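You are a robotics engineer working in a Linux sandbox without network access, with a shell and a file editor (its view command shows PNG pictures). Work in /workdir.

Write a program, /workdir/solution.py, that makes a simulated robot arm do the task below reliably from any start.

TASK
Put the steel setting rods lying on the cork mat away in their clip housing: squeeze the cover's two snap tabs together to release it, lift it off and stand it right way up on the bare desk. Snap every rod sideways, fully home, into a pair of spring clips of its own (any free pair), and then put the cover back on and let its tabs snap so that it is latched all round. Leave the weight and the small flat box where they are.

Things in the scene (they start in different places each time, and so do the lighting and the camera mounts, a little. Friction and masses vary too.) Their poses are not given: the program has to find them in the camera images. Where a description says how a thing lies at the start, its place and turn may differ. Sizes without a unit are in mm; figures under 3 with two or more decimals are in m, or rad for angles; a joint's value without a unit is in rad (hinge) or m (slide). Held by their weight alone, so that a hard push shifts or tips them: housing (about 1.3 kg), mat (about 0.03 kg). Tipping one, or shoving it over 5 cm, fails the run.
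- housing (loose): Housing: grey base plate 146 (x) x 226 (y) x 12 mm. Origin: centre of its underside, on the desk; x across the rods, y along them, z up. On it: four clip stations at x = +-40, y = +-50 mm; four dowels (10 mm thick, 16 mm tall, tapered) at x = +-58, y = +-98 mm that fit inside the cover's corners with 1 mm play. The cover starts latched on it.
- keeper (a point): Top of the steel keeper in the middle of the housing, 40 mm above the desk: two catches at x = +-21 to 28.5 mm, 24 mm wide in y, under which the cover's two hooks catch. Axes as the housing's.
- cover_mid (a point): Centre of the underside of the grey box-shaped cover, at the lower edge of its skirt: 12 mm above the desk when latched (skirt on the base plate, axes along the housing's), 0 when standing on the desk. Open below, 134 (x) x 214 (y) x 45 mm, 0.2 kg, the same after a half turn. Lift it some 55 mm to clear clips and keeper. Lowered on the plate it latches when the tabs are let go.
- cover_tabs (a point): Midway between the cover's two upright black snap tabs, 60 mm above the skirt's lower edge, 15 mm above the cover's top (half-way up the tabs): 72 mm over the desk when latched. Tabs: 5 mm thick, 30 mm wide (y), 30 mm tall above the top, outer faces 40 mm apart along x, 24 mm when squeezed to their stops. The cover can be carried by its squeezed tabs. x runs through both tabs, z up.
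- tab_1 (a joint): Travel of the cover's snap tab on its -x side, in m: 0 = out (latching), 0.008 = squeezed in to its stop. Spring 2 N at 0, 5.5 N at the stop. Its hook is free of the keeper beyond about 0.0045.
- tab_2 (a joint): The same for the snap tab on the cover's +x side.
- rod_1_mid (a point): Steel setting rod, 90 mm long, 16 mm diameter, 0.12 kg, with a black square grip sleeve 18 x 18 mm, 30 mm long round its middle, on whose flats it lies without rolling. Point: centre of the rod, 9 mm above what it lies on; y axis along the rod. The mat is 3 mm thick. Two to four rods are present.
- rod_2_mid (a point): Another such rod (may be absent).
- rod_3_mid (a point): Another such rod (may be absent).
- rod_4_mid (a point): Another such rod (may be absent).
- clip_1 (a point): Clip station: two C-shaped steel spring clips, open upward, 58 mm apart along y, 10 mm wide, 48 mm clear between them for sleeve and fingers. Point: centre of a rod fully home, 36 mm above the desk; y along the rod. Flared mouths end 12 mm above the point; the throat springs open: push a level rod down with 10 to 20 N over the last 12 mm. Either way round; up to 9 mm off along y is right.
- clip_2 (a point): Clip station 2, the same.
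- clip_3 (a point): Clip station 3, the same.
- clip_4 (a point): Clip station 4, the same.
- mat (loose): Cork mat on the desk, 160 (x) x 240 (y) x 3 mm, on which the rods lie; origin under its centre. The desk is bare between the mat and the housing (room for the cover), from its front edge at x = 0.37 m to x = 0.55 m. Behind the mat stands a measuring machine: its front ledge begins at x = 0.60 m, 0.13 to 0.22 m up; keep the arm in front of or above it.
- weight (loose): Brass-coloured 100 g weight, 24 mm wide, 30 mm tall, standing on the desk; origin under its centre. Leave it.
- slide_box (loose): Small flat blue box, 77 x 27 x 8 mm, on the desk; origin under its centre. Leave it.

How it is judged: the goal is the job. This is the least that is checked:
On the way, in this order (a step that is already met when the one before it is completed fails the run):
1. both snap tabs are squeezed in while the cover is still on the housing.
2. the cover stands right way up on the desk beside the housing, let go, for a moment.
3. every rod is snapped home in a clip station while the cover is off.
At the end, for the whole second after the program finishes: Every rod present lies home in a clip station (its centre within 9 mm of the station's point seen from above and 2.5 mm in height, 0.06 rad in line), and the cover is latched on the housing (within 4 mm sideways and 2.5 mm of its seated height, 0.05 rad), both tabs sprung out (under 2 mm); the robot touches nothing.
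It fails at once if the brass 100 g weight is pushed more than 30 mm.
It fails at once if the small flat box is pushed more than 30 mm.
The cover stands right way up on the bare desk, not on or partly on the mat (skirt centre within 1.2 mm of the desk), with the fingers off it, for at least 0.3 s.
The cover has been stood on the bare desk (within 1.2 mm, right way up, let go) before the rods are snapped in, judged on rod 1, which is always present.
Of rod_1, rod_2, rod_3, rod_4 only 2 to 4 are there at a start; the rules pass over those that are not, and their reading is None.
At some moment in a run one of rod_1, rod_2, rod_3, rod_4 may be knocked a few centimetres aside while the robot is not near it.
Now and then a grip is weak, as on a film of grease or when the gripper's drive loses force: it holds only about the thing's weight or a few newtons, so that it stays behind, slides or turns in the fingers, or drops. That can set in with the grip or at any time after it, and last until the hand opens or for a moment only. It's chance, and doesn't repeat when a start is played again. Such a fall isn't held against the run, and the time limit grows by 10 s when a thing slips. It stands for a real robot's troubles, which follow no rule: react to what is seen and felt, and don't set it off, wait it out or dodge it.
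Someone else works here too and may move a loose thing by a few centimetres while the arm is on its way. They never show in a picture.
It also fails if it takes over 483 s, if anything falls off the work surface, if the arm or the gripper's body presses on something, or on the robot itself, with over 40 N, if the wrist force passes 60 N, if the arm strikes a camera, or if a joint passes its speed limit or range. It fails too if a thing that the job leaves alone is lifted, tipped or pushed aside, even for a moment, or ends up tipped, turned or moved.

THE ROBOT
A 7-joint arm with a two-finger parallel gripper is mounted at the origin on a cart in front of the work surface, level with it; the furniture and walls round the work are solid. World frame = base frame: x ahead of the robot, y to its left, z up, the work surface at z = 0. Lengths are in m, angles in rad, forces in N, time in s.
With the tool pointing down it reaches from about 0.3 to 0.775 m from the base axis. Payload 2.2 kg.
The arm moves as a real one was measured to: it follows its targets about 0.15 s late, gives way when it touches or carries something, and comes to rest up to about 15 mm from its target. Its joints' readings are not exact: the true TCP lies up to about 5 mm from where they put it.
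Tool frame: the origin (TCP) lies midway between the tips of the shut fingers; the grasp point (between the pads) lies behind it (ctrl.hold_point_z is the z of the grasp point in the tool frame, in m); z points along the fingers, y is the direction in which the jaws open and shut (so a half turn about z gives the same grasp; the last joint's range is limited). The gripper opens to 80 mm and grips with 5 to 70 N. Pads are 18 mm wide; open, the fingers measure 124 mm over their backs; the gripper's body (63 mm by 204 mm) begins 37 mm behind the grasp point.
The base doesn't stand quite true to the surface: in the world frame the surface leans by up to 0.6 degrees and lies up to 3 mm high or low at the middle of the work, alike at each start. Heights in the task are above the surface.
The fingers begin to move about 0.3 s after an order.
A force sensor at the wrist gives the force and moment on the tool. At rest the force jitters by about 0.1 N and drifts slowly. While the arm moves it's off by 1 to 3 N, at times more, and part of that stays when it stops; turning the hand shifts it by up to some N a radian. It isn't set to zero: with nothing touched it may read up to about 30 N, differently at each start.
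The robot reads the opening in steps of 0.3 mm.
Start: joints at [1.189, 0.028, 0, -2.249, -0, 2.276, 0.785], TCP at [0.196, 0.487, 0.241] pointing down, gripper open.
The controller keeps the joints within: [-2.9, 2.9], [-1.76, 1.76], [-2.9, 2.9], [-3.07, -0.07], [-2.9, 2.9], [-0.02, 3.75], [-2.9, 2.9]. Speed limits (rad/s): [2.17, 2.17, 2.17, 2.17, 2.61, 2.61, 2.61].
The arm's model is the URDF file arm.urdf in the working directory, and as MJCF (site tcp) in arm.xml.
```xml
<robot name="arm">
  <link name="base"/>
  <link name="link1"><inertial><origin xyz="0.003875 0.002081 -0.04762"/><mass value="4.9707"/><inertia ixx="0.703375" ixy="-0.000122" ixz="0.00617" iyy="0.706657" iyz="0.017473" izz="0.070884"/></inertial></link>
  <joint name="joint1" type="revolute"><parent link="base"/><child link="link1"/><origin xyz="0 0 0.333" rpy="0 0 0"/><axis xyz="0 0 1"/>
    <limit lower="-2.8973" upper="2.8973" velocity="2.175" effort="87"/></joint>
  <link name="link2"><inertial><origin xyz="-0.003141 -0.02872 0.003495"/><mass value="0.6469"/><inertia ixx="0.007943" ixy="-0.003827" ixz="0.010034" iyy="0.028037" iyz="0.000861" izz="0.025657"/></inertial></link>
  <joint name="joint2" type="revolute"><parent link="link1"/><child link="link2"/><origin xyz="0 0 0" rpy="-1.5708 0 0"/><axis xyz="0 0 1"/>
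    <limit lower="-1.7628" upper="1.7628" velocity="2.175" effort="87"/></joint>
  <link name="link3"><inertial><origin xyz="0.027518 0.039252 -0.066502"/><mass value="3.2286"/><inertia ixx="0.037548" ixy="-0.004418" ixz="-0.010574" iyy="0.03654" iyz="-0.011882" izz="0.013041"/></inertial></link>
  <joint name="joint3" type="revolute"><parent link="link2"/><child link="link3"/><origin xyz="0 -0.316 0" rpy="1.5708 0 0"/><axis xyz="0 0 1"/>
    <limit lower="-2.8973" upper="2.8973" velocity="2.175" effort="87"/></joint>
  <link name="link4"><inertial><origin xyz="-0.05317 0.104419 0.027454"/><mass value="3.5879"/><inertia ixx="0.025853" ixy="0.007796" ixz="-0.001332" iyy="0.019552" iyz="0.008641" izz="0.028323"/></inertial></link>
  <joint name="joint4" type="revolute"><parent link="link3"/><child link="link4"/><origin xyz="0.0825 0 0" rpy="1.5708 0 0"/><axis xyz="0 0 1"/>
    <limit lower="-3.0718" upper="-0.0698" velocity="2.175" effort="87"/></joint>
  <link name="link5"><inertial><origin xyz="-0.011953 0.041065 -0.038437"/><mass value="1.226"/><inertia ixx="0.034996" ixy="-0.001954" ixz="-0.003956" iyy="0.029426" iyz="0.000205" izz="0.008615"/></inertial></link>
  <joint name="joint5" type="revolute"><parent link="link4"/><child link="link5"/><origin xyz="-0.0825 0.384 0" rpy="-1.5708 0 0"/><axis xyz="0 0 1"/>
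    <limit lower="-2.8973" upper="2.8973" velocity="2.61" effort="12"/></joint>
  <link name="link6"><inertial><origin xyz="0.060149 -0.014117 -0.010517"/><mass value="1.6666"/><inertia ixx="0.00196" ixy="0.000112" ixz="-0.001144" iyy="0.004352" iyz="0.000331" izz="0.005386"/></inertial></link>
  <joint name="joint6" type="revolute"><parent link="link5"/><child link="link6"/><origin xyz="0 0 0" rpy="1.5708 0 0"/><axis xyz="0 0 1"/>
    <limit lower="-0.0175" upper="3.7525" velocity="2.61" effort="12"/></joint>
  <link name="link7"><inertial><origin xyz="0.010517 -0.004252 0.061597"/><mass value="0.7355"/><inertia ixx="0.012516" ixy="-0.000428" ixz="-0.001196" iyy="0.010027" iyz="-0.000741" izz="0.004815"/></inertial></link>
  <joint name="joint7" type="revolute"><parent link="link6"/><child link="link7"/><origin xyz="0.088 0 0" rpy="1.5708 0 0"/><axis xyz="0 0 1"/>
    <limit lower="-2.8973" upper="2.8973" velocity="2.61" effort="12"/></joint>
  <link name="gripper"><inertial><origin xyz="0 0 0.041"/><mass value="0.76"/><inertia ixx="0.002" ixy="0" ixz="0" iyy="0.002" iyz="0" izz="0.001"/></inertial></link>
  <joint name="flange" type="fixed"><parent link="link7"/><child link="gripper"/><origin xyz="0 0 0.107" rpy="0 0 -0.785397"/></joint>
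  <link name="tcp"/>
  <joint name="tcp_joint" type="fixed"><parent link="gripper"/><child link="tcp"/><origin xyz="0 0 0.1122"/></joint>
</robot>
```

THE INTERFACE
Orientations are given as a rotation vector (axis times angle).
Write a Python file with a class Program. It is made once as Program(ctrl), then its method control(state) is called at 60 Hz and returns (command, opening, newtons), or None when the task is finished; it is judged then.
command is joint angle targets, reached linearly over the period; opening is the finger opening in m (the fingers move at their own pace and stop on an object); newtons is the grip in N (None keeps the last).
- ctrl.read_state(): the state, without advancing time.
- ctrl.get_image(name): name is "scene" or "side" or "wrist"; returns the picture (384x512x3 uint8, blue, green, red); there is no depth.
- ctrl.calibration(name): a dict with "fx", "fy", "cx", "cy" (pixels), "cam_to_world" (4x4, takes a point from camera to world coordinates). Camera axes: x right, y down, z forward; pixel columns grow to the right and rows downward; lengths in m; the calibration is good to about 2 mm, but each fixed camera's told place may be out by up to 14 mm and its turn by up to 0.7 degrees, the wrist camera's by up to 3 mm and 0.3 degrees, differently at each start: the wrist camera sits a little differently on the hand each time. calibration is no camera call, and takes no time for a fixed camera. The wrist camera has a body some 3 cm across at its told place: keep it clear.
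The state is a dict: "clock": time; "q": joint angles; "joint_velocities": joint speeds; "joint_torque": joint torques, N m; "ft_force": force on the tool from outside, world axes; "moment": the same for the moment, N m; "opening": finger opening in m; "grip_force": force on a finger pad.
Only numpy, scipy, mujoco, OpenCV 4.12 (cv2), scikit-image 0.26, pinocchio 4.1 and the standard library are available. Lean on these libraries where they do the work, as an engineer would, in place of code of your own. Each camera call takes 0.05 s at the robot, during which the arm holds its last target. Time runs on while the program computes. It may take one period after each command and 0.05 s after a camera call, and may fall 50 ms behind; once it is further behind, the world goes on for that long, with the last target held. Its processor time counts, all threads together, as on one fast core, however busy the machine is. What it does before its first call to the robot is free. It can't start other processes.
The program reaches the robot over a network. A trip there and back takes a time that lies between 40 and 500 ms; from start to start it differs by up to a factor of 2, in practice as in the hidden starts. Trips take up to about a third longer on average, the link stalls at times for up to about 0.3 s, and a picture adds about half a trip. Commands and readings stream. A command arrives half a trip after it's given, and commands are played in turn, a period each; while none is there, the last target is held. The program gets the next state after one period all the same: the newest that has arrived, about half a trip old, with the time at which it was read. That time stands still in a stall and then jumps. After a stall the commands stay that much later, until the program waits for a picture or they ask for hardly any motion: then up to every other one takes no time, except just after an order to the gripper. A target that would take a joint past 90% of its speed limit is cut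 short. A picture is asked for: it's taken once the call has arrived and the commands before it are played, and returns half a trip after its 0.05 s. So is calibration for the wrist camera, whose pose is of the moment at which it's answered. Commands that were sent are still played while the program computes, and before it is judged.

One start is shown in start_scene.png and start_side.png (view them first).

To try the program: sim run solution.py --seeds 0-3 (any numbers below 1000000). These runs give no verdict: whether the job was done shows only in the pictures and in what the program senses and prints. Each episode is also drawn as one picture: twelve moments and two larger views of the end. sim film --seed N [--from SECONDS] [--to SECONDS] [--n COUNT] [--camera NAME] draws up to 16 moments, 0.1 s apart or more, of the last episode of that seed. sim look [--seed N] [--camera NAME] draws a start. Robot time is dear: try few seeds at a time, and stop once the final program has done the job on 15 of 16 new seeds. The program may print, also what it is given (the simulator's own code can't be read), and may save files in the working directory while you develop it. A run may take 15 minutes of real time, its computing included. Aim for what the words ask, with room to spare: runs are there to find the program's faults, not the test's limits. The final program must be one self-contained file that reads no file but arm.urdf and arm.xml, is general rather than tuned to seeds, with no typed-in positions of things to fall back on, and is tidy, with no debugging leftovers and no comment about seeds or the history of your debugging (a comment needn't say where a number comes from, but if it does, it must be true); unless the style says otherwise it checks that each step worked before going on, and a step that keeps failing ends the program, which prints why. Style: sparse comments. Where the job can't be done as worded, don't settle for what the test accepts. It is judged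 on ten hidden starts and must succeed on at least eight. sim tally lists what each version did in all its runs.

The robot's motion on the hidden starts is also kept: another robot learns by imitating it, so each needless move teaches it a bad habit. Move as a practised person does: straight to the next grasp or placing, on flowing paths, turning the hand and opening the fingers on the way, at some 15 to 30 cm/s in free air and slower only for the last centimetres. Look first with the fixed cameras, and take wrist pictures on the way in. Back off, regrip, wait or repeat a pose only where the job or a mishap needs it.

View /workdir/start_scene.png

View /workdir/start_side.png

```bash
cd /workdir; ls -la; cat arm.xml; sim --help; sim run --help; sim look --help; sim film --help; nproc; python3 -V
```

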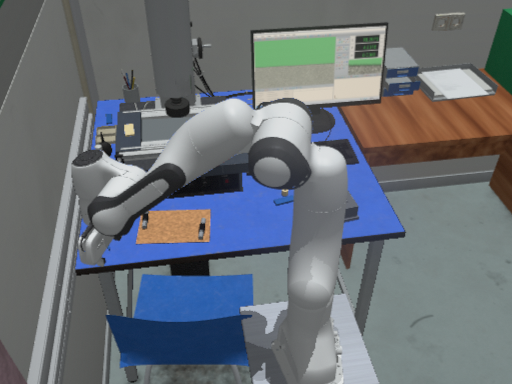

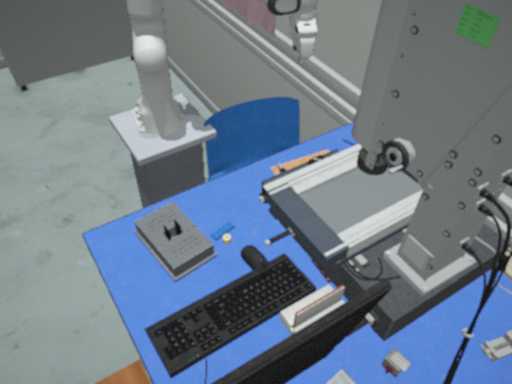

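```text
total 552
drwxr-xr-x  3 agent agent   4096 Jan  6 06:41 .
drwxr-xr-x 23 root  root    4096 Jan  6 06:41 ..
-rw-r--r--  1 agent agent   3571 Jan  1  1970 arm.urdf
-rw-r--r--  1 agent agent   2543 Jan  1  1970 arm.xml
drwxr-xr-x  2 agent agent   4096 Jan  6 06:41 pics
-rw-r--r--  1 agent agent 237023 Jan  1  1970 start_scene.png
-rw-r--r--  1 agent agent 306422 Jan  1  1970 start_side.png
<mujoco model="arm">
  <compiler angle="radian" eulerseq="XYZ"/>
  <worldbody>
    <body name="link1" pos="0 0 0.333" euler="0 0 0">
      <joint name="joint1" axis="0 0 1" range="-2.8973 2.8973" armature="0.135"/>
      <inertial pos="0.003875 0.002081 -0.04762" mass="4.9707" fullinertia="0.703375 0.706657 0.070884 -0.000122 0.00617 0.017473"/>
      <body name="link2" pos="0 0 0" euler="-1.5708 0 0">
        <joint name="joint2" axis="0 0 1" range="-1.7628 1.7628" armature="0.271"/>
        <inertial pos="-0.003141 -0.02872 0.003495" mass="0.6469" fullinertia="0.007943 0.028037 0.025657 -0.003827 0.010034 0.000861"/>
        <body name="link3" pos="0 -0.316 0" euler="1.5708 0 0">
          <joint name="joint3" axis="0 0 1" range="-2.8973 2.8973" armature="0.0984"/>
          <inertial pos="0.027518 0.039252 -0.066502" mass="3.2286" fullinertia="0.037548 0.03654 0.013041 -0.004418 -0.010574 -0.011882"/>
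          <body name="link4" pos="0.0825 0 0" euler="1.5708 0 0">
            <joint name="joint4" axis="0 0 1" range="-3.0718 -0.0698" armature="0.0771"/>
            <inertial pos="-0.05317 0.104419 0.027454" mass="3.5879" fullinertia="0.025853 0.019552 0.028323 0.007796 -0.001332 0.008641"/>
            <body name="link5" pos="-0.0825 0.384 0" euler="-1.5708 0 0">
              <joint name="joint5" axis="0 0 1" range="-2.8973 2.8973" armature="0.0378"/>
              <inertial pos="-0.011953 0.041065 -0.038437" mass="1.226" fullinertia="0.034996 0.029426 0.008615 -0.001954 -0.003956 0.000205"/>
              <body name="link6" pos="0 0 0" euler="1.5708 0 0">
                <joint name="joint6" axis="0 0 1" range="-0.0175 3.7525" armature="0.0402"/>
                <inertial pos="0.060149 -0.014117 -0.010517" mass="1.6666" fullinertia="0.00196 0.004352 0.005386 0.000112 -0.001144 0.000331"/>
                <body name="link7" pos="0.088 0 0" euler="1.5708 0 0">
                  <joint name="joint7" axis="0 0 1" range="-2.8973 2.8973" armature="0.0228"/>
                  <inertial pos="0.010517 -0.004252 0.061597" mass="0.7355" fullinertia="0.012516 0.010027 0.004815 -0.000428 -0.001196 -0.000741"/>
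                  <body name="gripper" pos="0 0 0.107" euler="0 0 -0.785397">
                    <inertial pos="0 0 0.041" mass="0.76" diaginertia="0.002 0.002 0.001"/>
                    <site name="tcp" pos="0 0 0.1122"/>
                  </body>
                </body>
              </body>
            </body>
          </body>
        </body>
      </body>
    </body>
  </worldbody>
</mujoco>usage: sim [-h] {run,look,film,tally} ...

positional arguments:
  {run,look,film,tally}

options:
  -h, --help            show this help message and exit
usage: sim run [-h] [--seeds SEEDS] [--film] program

positional arguments:
  program

options:
  -h, --help     show this help message and exit
  --seeds SEEDS
  --film
usage: sim look [-h] [--seed SEED] [--camera CAMERA]

options:
  -h, --help       show this help message and exit
  --seed SEED
  --camera CAMERA
usage: sim film [-h] [--seed SEED] [--from START] [--to STOP] [--n N]
                [--camera CAMERA]

options:
  -h, --help       show this help message and exit
  --seed SEED
  --from START
  --to STOP
  --n N
  --camera CAMERA
4
Python 3.13.15
```

```bash
cd /workdir; for s in 0 1 2 3 4 5; do sim look --seed $s; done; sim look --seed 0 --camera wrist; ls -la pics; sim tally
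```

```text
picture: /workdir/pics/look_1.png
picture: /workdir/pics/look_2.png
picture: /workdir/pics/look_3.png
picture: /workdir/pics/look_4.png
picture: /workdir/pics/look_5.png
picture: /workdir/pics/look_6.png
picture: /workdir/pics/look_7.png
total 1632
drwxr-xr-x 2 agent agent   4096 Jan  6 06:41 .
drwxr-xr-x 3 agent agent   4096 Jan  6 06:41 ..
-rw-r--r-- 1 agent agent 236831 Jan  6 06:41 look_1.png
-rw-r--r-- 1 agent agent 239088 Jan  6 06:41 look_2.png
-rw-r--r-- 1 agent agent 244605 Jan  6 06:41 look_3.png
-rw-r--r-- 1 agent agent 239475 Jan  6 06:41 look_4.png
-rw-r--r-- 1 agent agent 240970 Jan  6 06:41 look_5.png
-rw-r--r-- 1 agent agent 245679 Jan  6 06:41 look_6.png
-rw-r--r-- 1 agent agent 206515 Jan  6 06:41 look_7.png
no runs yet
```

```bash
cd /workdir; for s in 0 1 2 3 4 5; do sim look --seed $s --camera side; done; python3 -c "
import cv2,numpy as np
I=[cv2.imread(f'pics/look_{i}.png') for i in range(1,14)]
cv2.imwrite('m1.png',np.vstack([np.hstack(I[0:3]),np.hstack(I[3:6])]))
cv2.imwrite('m2.png',np.vstack([np.hstack(I[7:10]),np.hstack(I[10:13])]))
"
```

View /workdir/m1.png

View /workdir/m2.png

View /workdir/pics/look_7.png

```text
picture: /workdir/pics/look_8.png
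picture: /workdir/pics/look_9.png
picture: /workdir/pics/look_10.png
picture: /workdir/pics/look_11.png
picture: /workdir/pics/look_12.png
picture: /workdir/pics/look_13.png
```

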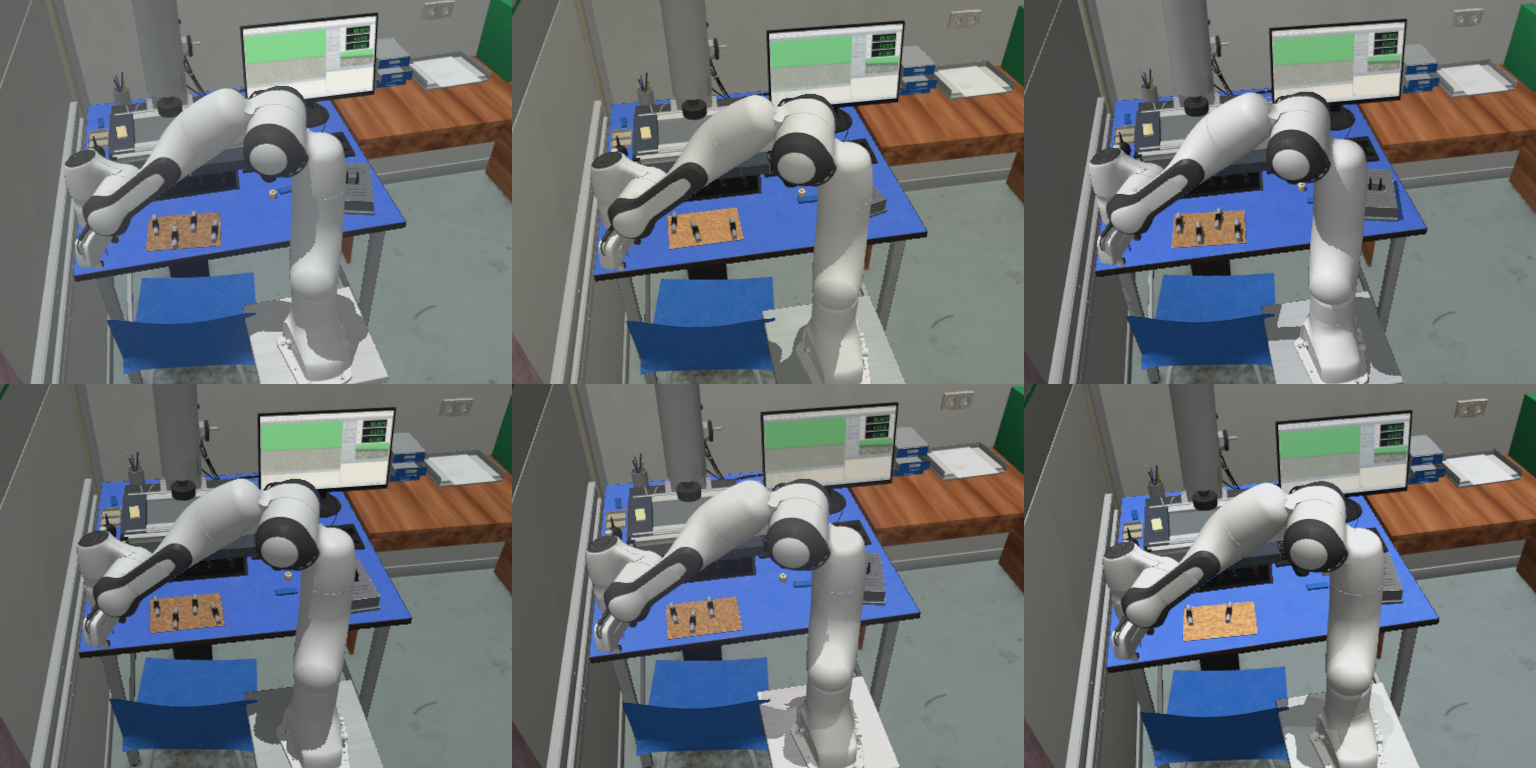

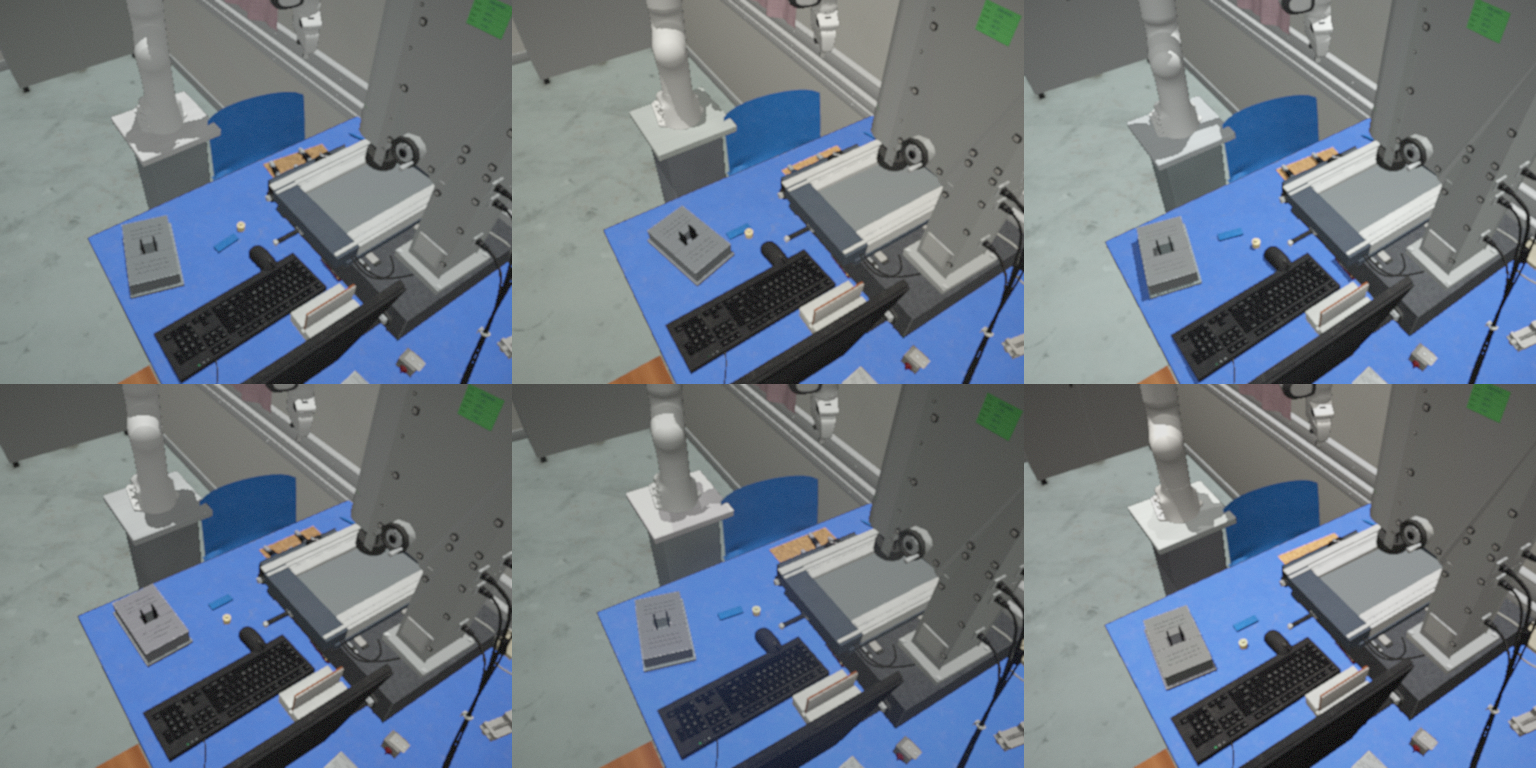

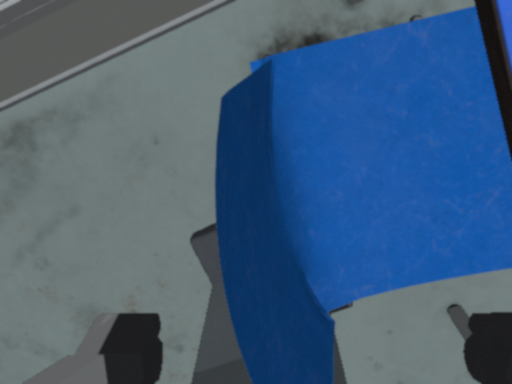

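```bash
mkdir -p /workdir/dev /workdir/d; cd /workdir; cat > dev/p0.py <<'E'
import numpy as np, pickle, time, os
class Program:
    def __init__(s, ctrl):
        s.c=ctrl
        print(ctrl.hold_point_z)
        d={'st':ctrl.read_state()}
        for n in ('scene','side','wrist'):
            d[n]=(ctrl.get_image(n),ctrl.calibration(n)); print(n,d[n][1], ctrl.read_state()['clock'])
        print(d['st'], os.getcwd())
        pickle.dump(d,open('/workdir/d/p0_%d.pkl'%time.time_ns(),'wb'))
    def control(s,st): return None
E
sim run dev/p0.py --seeds 0-5; ls d
```

```text
seed 0: ran (2.97 s)
  peaks (forces smoothed over 0.04 s; joint_speed as a share of its limit): {'wrist_N': 0.03, 'joint_speed': 0.0}
  printed:
    -0.0088
    scene {'fx': 524.2288881490575, 'fy': 524.2288881490575, 'cx': 258.85978512584074, 'cy': 194.26811725219628, 'cam_to_world': array([[-0.20975248, -0.62113872,  0.75510965, -0.80425658],
           [-0.97722022,  0.15870455, -0.14090249,  0.27089906],
           [-0.03231935, -0.76746307, -0.64027799,  1.19573135],
           [ 0.        ,  0.        ,  0.        ,  1.        ]])} 0.3333
    side {'fx': 458.1901638447701, 'fy': 458.1901638447701, 'cx': 246.92927508254337, 'cy': 193.25421840754623, 'cam_to_world': array([[ 0.53816202,  0.61086091, -0.58071558,  1.34393519],
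           [ 0.84281677, -0.39529648,  0.36524044, -0.47698104],
           [-0.00644371, -0.68599537, -0.72757737,  1.09254125],
           [ 0.        ,  0.        ,  0.        ,  1.        ]])} 0.8
    wrist {'fx': 416.5171772126331, 'fy': 416.5171772126331, 'cx': 255.4565863651693, 'cy': 189.50750668668945, 'cam_to_world': array([[ 9.27632922e-01, -3.53310265e-01, -1.21115727e-01,
             2.08809353e-01],
           [-3.73492339e-01, -8.76811547e-01, -3.02828308e-01,
             5.56745207e-01],
           [ 7.96681693e-04,  3.26149304e-01, -9.45317934e-01,
             3.31540288e-01],
           [ 0.00000000e+00,  0.00000000e+00,  0.00000000e+00,
             1.00000000e+00]])} 1.5333
    {'clock': 0.0, 'q': array([ 1.18889341e+00,  3.03853165e-02,  1.12531904e-04, -2.24804044e+00,
           -7.67815634e-06,  2.27629374e+00,  7.85412476e-01]), 'joint_velocities': array([-0.00155017, -0.00064683, -0.001338  , -0.00039972,  0.00092331,
            0.00226682,  0.0001866 ]), 'joint_torque': array([  0.20246368, -29.80495479,   0.23475154,  21.20565251,
             0.47387409,   2.35033843,  -0.05257794]), 'ft_force': array([ 2.4359839 ,  4.62952553, -7.7511101 ]), 'moment': array([ 0.10872679, -0.1476842 , -0.05567328]), 'grip_force': 0.0, 'opening': 0.080512} /workdir
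seed 1: ran (2.75 s)
  peaks (forces smoothed over 0.04 s; joint_speed as a share of its limit): {'wrist_N': 0.03, 'joint_speed': 0.0}
  printed:
    -0.0088
    scene {'fx': 524.2288881490575, 'fy': 524.2288881490575, 'cx': 258.85978512584074, 'cy': 194.26811725219628, 'cam_to_world': array([[-0.17606998, -0.61947266,  0.76501829, -0.78458345],
           [-0.98430067,  0.12051206, -0.12895361,  0.29163211],
           [-0.01231069, -0.77571288, -0.63096591,  1.19095268],
           [ 0.        ,  0.        ,  0.        ,  1.        ]])} 0.2917
    side {'fx': 458.1901638447701, 'fy': 458.1901638447701, 'cx': 246.92927508254337, 'cy': 193.25421840754623, 'cam_to_world': array([[ 0.52114299,  0.63146956, -0.57415693,  1.36153671],
           [ 0.8534571 , -0.3891903 ,  0.34661491, -0.4728778 ],
           [-0.00457954, -0.67065424, -0.74175597,  1.11686384],
           [ 0.        ,  0.        ,  0.        ,  1.        ]])} 0.6833
    wrist {'fx': 416.5171772126331, 'fy': 416.5171772126331, 'cx': 255.4565863651693, 'cy': 189.50750668668945, 'cam_to_world': array([[ 9.27633077e-01, -3.53309952e-01, -1.21115450e-01,
             2.08807689e-01],
           [-3.73491953e-01, -8.76811700e-01, -3.02828341e-01,
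             5.56745936e-01],
           [ 7.96822805e-04,  3.26149232e-01, -9.45317959e-01,
             3.31538822e-01],
           [ 0.00000000e+00,  0.00000000e+00,  0.00000000e+00,
             1.00000000e+00]])} 1.3333
    {'clock': 0.0, 'q': array([ 1.18890129e+00,  3.03925364e-02,  1.01545182e-04, -2.24804828e+00,
           -5.45268741e-06,  2.27631458e+00,  7.85396904e-01]), 'joint_velocities': array([-1.32948034e-03, -8.63628926e-05,  1.54127568e-03,  9.05848718e-04,
            1.11274790e-03,  1.12129073e-03,  6.18960488e-04]), 'joint_torque': array([  0.20341042, -29.79791011,   0.23813818,  21.21403842,
             0.48014941,   2.35304408,  -0.05268825]), 'ft_force': array([ 0.67492638, -4.4508476 , -1.99973727]), 'moment': array([-0.04651328,  0.01055249, -0.05354647]), 'grip_force': 0.0, 'opening': 0.080512} /workdir
seed 2: ran (2.97 s)
  peaks (forces smoothed over 0.04 s; joint_speed as a share of its limit): {'wrist_N': 0.03, 'joint_speed': 0.0}
  printed:
    -0.0088
    scene {'fx': 524.2288881490575, 'fy': 524.2288881490575, 'cx': 258.85978512584074, 'cy': 194.26811725219628, 'cam_to_world': array([[-0.18032429, -0.62460567,  0.75983611, -0.81149048],
           [-0.98355866,  0.12217825, -0.13298432,  0.27704343],
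           [-0.00977268, -0.77132369, -0.63636802,  1.19634532],
           [ 0.        ,  0.        ,  0.        ,  1.        ]])} 0.3167
    side {'fx': 458.1901638447701, 'fy': 458.1901638447701, 'cx': 246.92927508254337, 'cy': 193.25421840754623, 'cam_to_world': array([[ 0.5538378 ,  0.61190864, -0.56465167,  1.36885816],
           [ 0.8326182 , -0.40436736,  0.37846263, -0.47299395],
           [ 0.00325785, -0.67974617, -0.7334402 ,  1.11342706],
           [ 0.        ,  0.        ,  0.        ,  1.        ]])} 0.7833
    wrist {'fx': 416.5171772126331, 'fy': 416.5171772126331, 'cx': 255.4565863651693, 'cy': 189.50750668668945, 'cam_to_world': array([[ 9.27633104e-01, -3.53309899e-01, -1.21115401e-01,
             2.08807381e-01],
           [-3.73491888e-01, -8.76811755e-01, -3.02828263e-01,
             5.56746817e-01],
           [ 7.96815645e-04,  3.26149141e-01, -9.45317990e-01,
             3.31537910e-01],
           [ 0.00000000e+00,  0.00000000e+00,  0.00000000e+00,
             1.00000000e+00]])} 1.5333
    {'clock': 0.0, 'q': array([ 1.18891189e+00,  3.03928061e-02,  1.06612062e-04, -2.24804118e+00,
           -1.40238808e-05,  2.27632090e+00,  7.85402155e-01]), 'joint_velocities': array([ 0.00089975,  0.00051577,  0.00081626, -0.00149994,  0.00092645,
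            0.00035125,  0.00015246]), 'joint_torque': array([  0.20233659, -29.80437633,   0.22760934,  21.20557567,
             0.47580406,   2.35081654,  -0.06019789]), 'ft_force': array([-0.18260101, -1.66531217, -6.66174256]), 'moment': array([ 0.06279042,  0.09310383, -0.02614426]), 'grip_force': 0.0, 'opening': 0.080512} /workdir
seed 3: ran (2.99 s)
  peaks (forces smoothed over 0.04 s; joint_speed as a share of its limit): {'wrist_N': 0.03, 'joint_speed': 0.0}
  printed:
    -0.0088
    scene {'fx': 524.2288881490575, 'fy': 524.2288881490575, 'cx': 258.85978512584074, 'cy': 194.26811725219628, 'cam_to_world': array([[-0.15366646, -0.62641688,  0.76419141, -0.79937573],
           [-0.98794826,  0.08286472, -0.13073511,  0.29051481],
           [ 0.01857017, -0.77507118, -0.63160099,  1.2013221 ],
           [ 0.        ,  0.        ,  0.        ,  1.        ]])} 0.3417
    side {'fx': 458.1901638447701, 'fy': 458.1901638447701, 'cx': 246.92927508254337, 'cy': 193.25421840754623, 'cam_to_world': array([[ 0.54359258,  0.633155  , -0.55101893,  1.3432127 ],
           [ 0.83916911, -0.3963669 ,  0.37240902, -0.47187379],
           [ 0.01738697, -0.66483684, -0.74678622,  1.11130749],
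           [ 0.        ,  0.        ,  0.        ,  1.        ]])} 0.8
    wrist {'fx': 416.5171772126331, 'fy': 416.5171772126331, 'cx': 255.4565863651693, 'cy': 189.50750668668945, 'cam_to_world': array([[ 9.27633010e-01, -3.53310103e-01, -1.21115525e-01,
             2.08809093e-01],
           [-3.73492121e-01, -8.76811665e-01, -3.02828236e-01,
             5.56746117e-01],
           [ 7.96770305e-04,  3.26149162e-01, -9.45317983e-01,
             3.31539319e-01],
           [ 0.00000000e+00,  0.00000000e+00,  0.00000000e+00,
             1.00000000e+00]])} 1.55
    {'clock': 0.0, 'q': array([ 1.18890425e+00,  3.03913885e-02,  9.87434543e-05, -2.24804207e+00,
            5.15041119e-06,  2.27631043e+00,  7.85404639e-01]), 'joint_velocities': array([ 1.11993361e-04,  8.13620603e-04, -3.85969547e-04, -1.14856114e-03,
            1.95292618e-04, -9.42492814e-04, -4.43479763e-05]), 'joint_torque': array([  0.20948878, -29.801368  ,   0.23128729,  21.19914209,
             0.47562091,   2.35490545,  -0.05121799]), 'ft_force': array([2.19652814, 0.02023428, 0.26190091]), 'moment': array([ 1.06560775e-05, -3.22912108e-02, -1.89510510e-02]), 'grip_force': 0.0, 'opening': 0.080512} /workdir
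seed 4: ran (3.87 s)
  peaks (forces smoothed over 0.04 s; joint_speed as a share of its limit): {'wrist_N': 0.03, 'joint_speed': 0.0}
  printed:
    -0.0088
    scene {'fx': 524.2288881490575, 'fy': 524.2288881490575, 'cx': 258.85978512584074, 'cy': 194.26811725219628, 'cam_to_world': array([[-0.18290371, -0.63398756,  0.7514027 , -0.7938968 ],
           [-0.98312748,  0.11595091, -0.14147705,  0.29885668],
           [ 0.00256886, -0.76460131, -0.64449844,  1.21970516],
           [ 0.        ,  0.        ,  0.        ,  1.        ]])} 0.5083
    side {'fx': 458.1901638447701, 'fy': 458.1901638447701, 'cx': 246.92927508254337, 'cy': 193.25421840754623, 'cam_to_world': array([[ 0.50436787,  0.64699636, -0.5718468 ,  1.350178  ],
           [ 0.8631284 , -0.3586218 ,  0.35552745, -0.47436354],
           [ 0.02494824, -0.67289384, -0.73931824,  1.11755018],
           [ 0.        ,  0.        ,  0.        ,  1.        ]])} 1.1833
    wrist {'fx': 416.5171772126331, 'fy': 416.5171772126331, 'cx': 255.4565863651693, 'cy': 189.50750668668945, 'cam_to_world': array([[ 9.27632976e-01, -3.53310168e-01, -1.21115593e-01,
             2.08806955e-01],
           [-3.73492204e-01, -8.76811635e-01, -3.02828218e-01,
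             5.56745746e-01],
           [ 7.96727036e-04,  3.26149171e-01, -9.45317980e-01,
             3.31538815e-01],
           [ 0.00000000e+00,  0.00000000e+00,  0.00000000e+00,
             1.00000000e+00]])} 2.35
    {'clock': 0.0, 'q': array([ 1.18890314e+00,  3.03928681e-02,  1.04387419e-04, -2.24803575e+00,
           -3.80931738e-06,  2.27630989e+00,  7.85387543e-01]), 'joint_velocities': array([-4.77351044e-04, -6.91979951e-04, -7.80985693e-04, -4.37958423e-05,
            7.74099047e-04, -3.26550953e-04, -4.82608879e-05]), 'joint_torque': array([  0.2048647 , -29.81007763,   0.22871293,  21.20686758,
             0.47241619,   2.36009072,  -0.06190446]), 'ft_force': array([-5.49962721, -0.48641884, -1.64835613]), 'moment': array([ 0.01181136,  0.16488677, -0.05472836]), 'grip_force': 0.0, 'opening': 0.080512} /workdir
seed 5: ran (3.13 s)
  peaks (forces smoothed over 0.04 s; joint_speed as a share of its limit): {'wrist_N': 0.03, 'joint_speed': 0.0}
  printed:
    -0.0088
    scene {'fx': 524.2288881490575, 'fy': 524.2288881490575, 'cx': 258.85978512584074, 'cy': 194.26811725219628, 'cam_to_world': array([[-0.18370772, -0.60891051,  0.77167316, -0.79351962],
           [-0.98293274,  0.12156471, -0.13807698,  0.30362051],
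           [-0.0097317 , -0.78386862, -0.62085045,  1.19383688],
           [ 0.        ,  0.        ,  0.        ,  1.        ]])} 0.35
    side {'fx': 458.1901638447701, 'fy': 458.1901638447701, 'cx': 246.92927508254337, 'cy': 193.25421840754623, 'cam_to_world': array([[ 0.54857717,  0.6039511 , -0.57819215,  1.36817259],
           [ 0.83609797, -0.39775634,  0.37779635, -0.48383338],
           [-0.00180908, -0.69067573, -0.72316233,  1.10721294],
           [ 0.        ,  0.        ,  0.        ,  1.        ]])} 0.8417
    wrist {'fx': 416.5171772126331, 'fy': 416.5171772126331, 'cx': 255.4565863651693, 'cy': 189.50750668668945, 'cam_to_world': array([[ 9.27633050e-01, -3.53310006e-01, -1.21115502e-01,
             2.08808526e-01],
           [-3.73492022e-01, -8.76811705e-01, -3.02828241e-01,
             5.56746462e-01],
           [ 7.96758053e-04,  3.26149158e-01, -9.45317984e-01,
             3.31538783e-01],
           [ 0.00000000e+00,  0.00000000e+00,  0.00000000e+00,
             1.00000000e+00]])} 1.6667
    {'clock': 0.0, 'q': array([ 1.18890484e+00,  3.03845146e-02,  1.02338940e-04, -2.24805408e+00,
           -2.31274523e-06,  2.27629999e+00,  7.85385157e-01]), 'joint_velocities': array([-0.00078123, -0.00135957,  0.00037077, -0.00042325,  0.00086051,
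           -0.00192764, -0.00092325]), 'joint_torque': array([  0.20780302, -29.81178866,   0.2351695 ,  21.19589946,
             0.47114496,   2.349067  ,  -0.04970312]), 'ft_force': array([ 1.03757379, -5.43731104, -1.07104787]), 'moment': array([-0.32071633, -0.10499277,  0.23496433]), 'grip_force': 0.0, 'opening': 0.080512} /workdir
6 run
p0_1799217750920829999.pkl
p0_1799217751287714483.pkl
p0_1799217751292405283.pkl
p0_1799217751292603877.pkl
p0_1799217758095403187.pkl
p0_1799217758604941491.pkl
```

```bash
cd /workdir; cat > dev/t0.py <<'E'
import numpy as np,cv2,pickle,glob,mujoco
np.set_printoptions(precision=4,suppress=True)
m=mujoco.MjModel.from_xml_path('arm.xml');d=mujoco.MjData(m)
def ortho(img,c,z,x0=.3,x1=.8,y0=-.5,y1=.65,r=.0015):
    xs=np.arange(x1,x0,-r);ys=np.arange(y1,y0,-r)
    X,Y=np.meshgrid(xs,ys,indexing='ij');P=np.stack([X,Y,0*X+z],-1)
    T=c['cam_to_world'];p=(P-T[:3,3])@T[:3,:3]
    o=cv2.remap(img,(c['fx']*p[...,0]/p[...,2]+c['cx']).astype('f4'),(c['fy']*p[...,1]/p[...,2]+c['cy']).astype('f4'),cv2.INTER_CUBIC)
    for x in np.arange(.3,.8,.1): cv2.line(o,(0,int((x1-x)/r)),(2000,int((x1-x)/r)),(0,255,255),1)
    for y in np.arange(-.5,.65,.1): cv2.line(o,(int((y1-y)/r),0),(int((y1-y)/r),2000),(0,255,255) if abs(y)>.01 else (0,0,255),1)
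    return o
R=[]
for f in sorted(glob.glob('d/p0*')):
    D=pickle.load(open(f,'rb'))
    d.qpos[:]=D['st']['q'];mujoco.mj_kinematics(m,d)
    T=np.eye(4);T[:3,:3]=d.site_xmat[0].reshape(3,3);T[:3,3]=d.site_xpos[0]
    R.append(np.hstack([ortho(*D['scene'],0),ortho(*D['side'],0)]))
print(T);print(np.linalg.inv(T)@D['wrist'][1]['cam_to_world'])
cv2.imwrite('m1.png',np.vstack(R[:4]))
E
python3 dev/t0.py
```

View /workdir/m1.png

```text
[[ 0.3726  0.928  -0.0008  0.1956]
 [ 0.928  -0.3726 -0.002   0.4872]
 [-0.0021 -0.     -1.      0.24  ]
 [ 0.      0.      0.      1.    ]]
[[-0.001  -0.946  -0.3241  0.0692]
 [ 1.     -0.0012  0.0004 -0.0137]
 [-0.0008 -0.3241  0.946  -0.0916]
 [ 0.      0.      0.      1.    ]]
```

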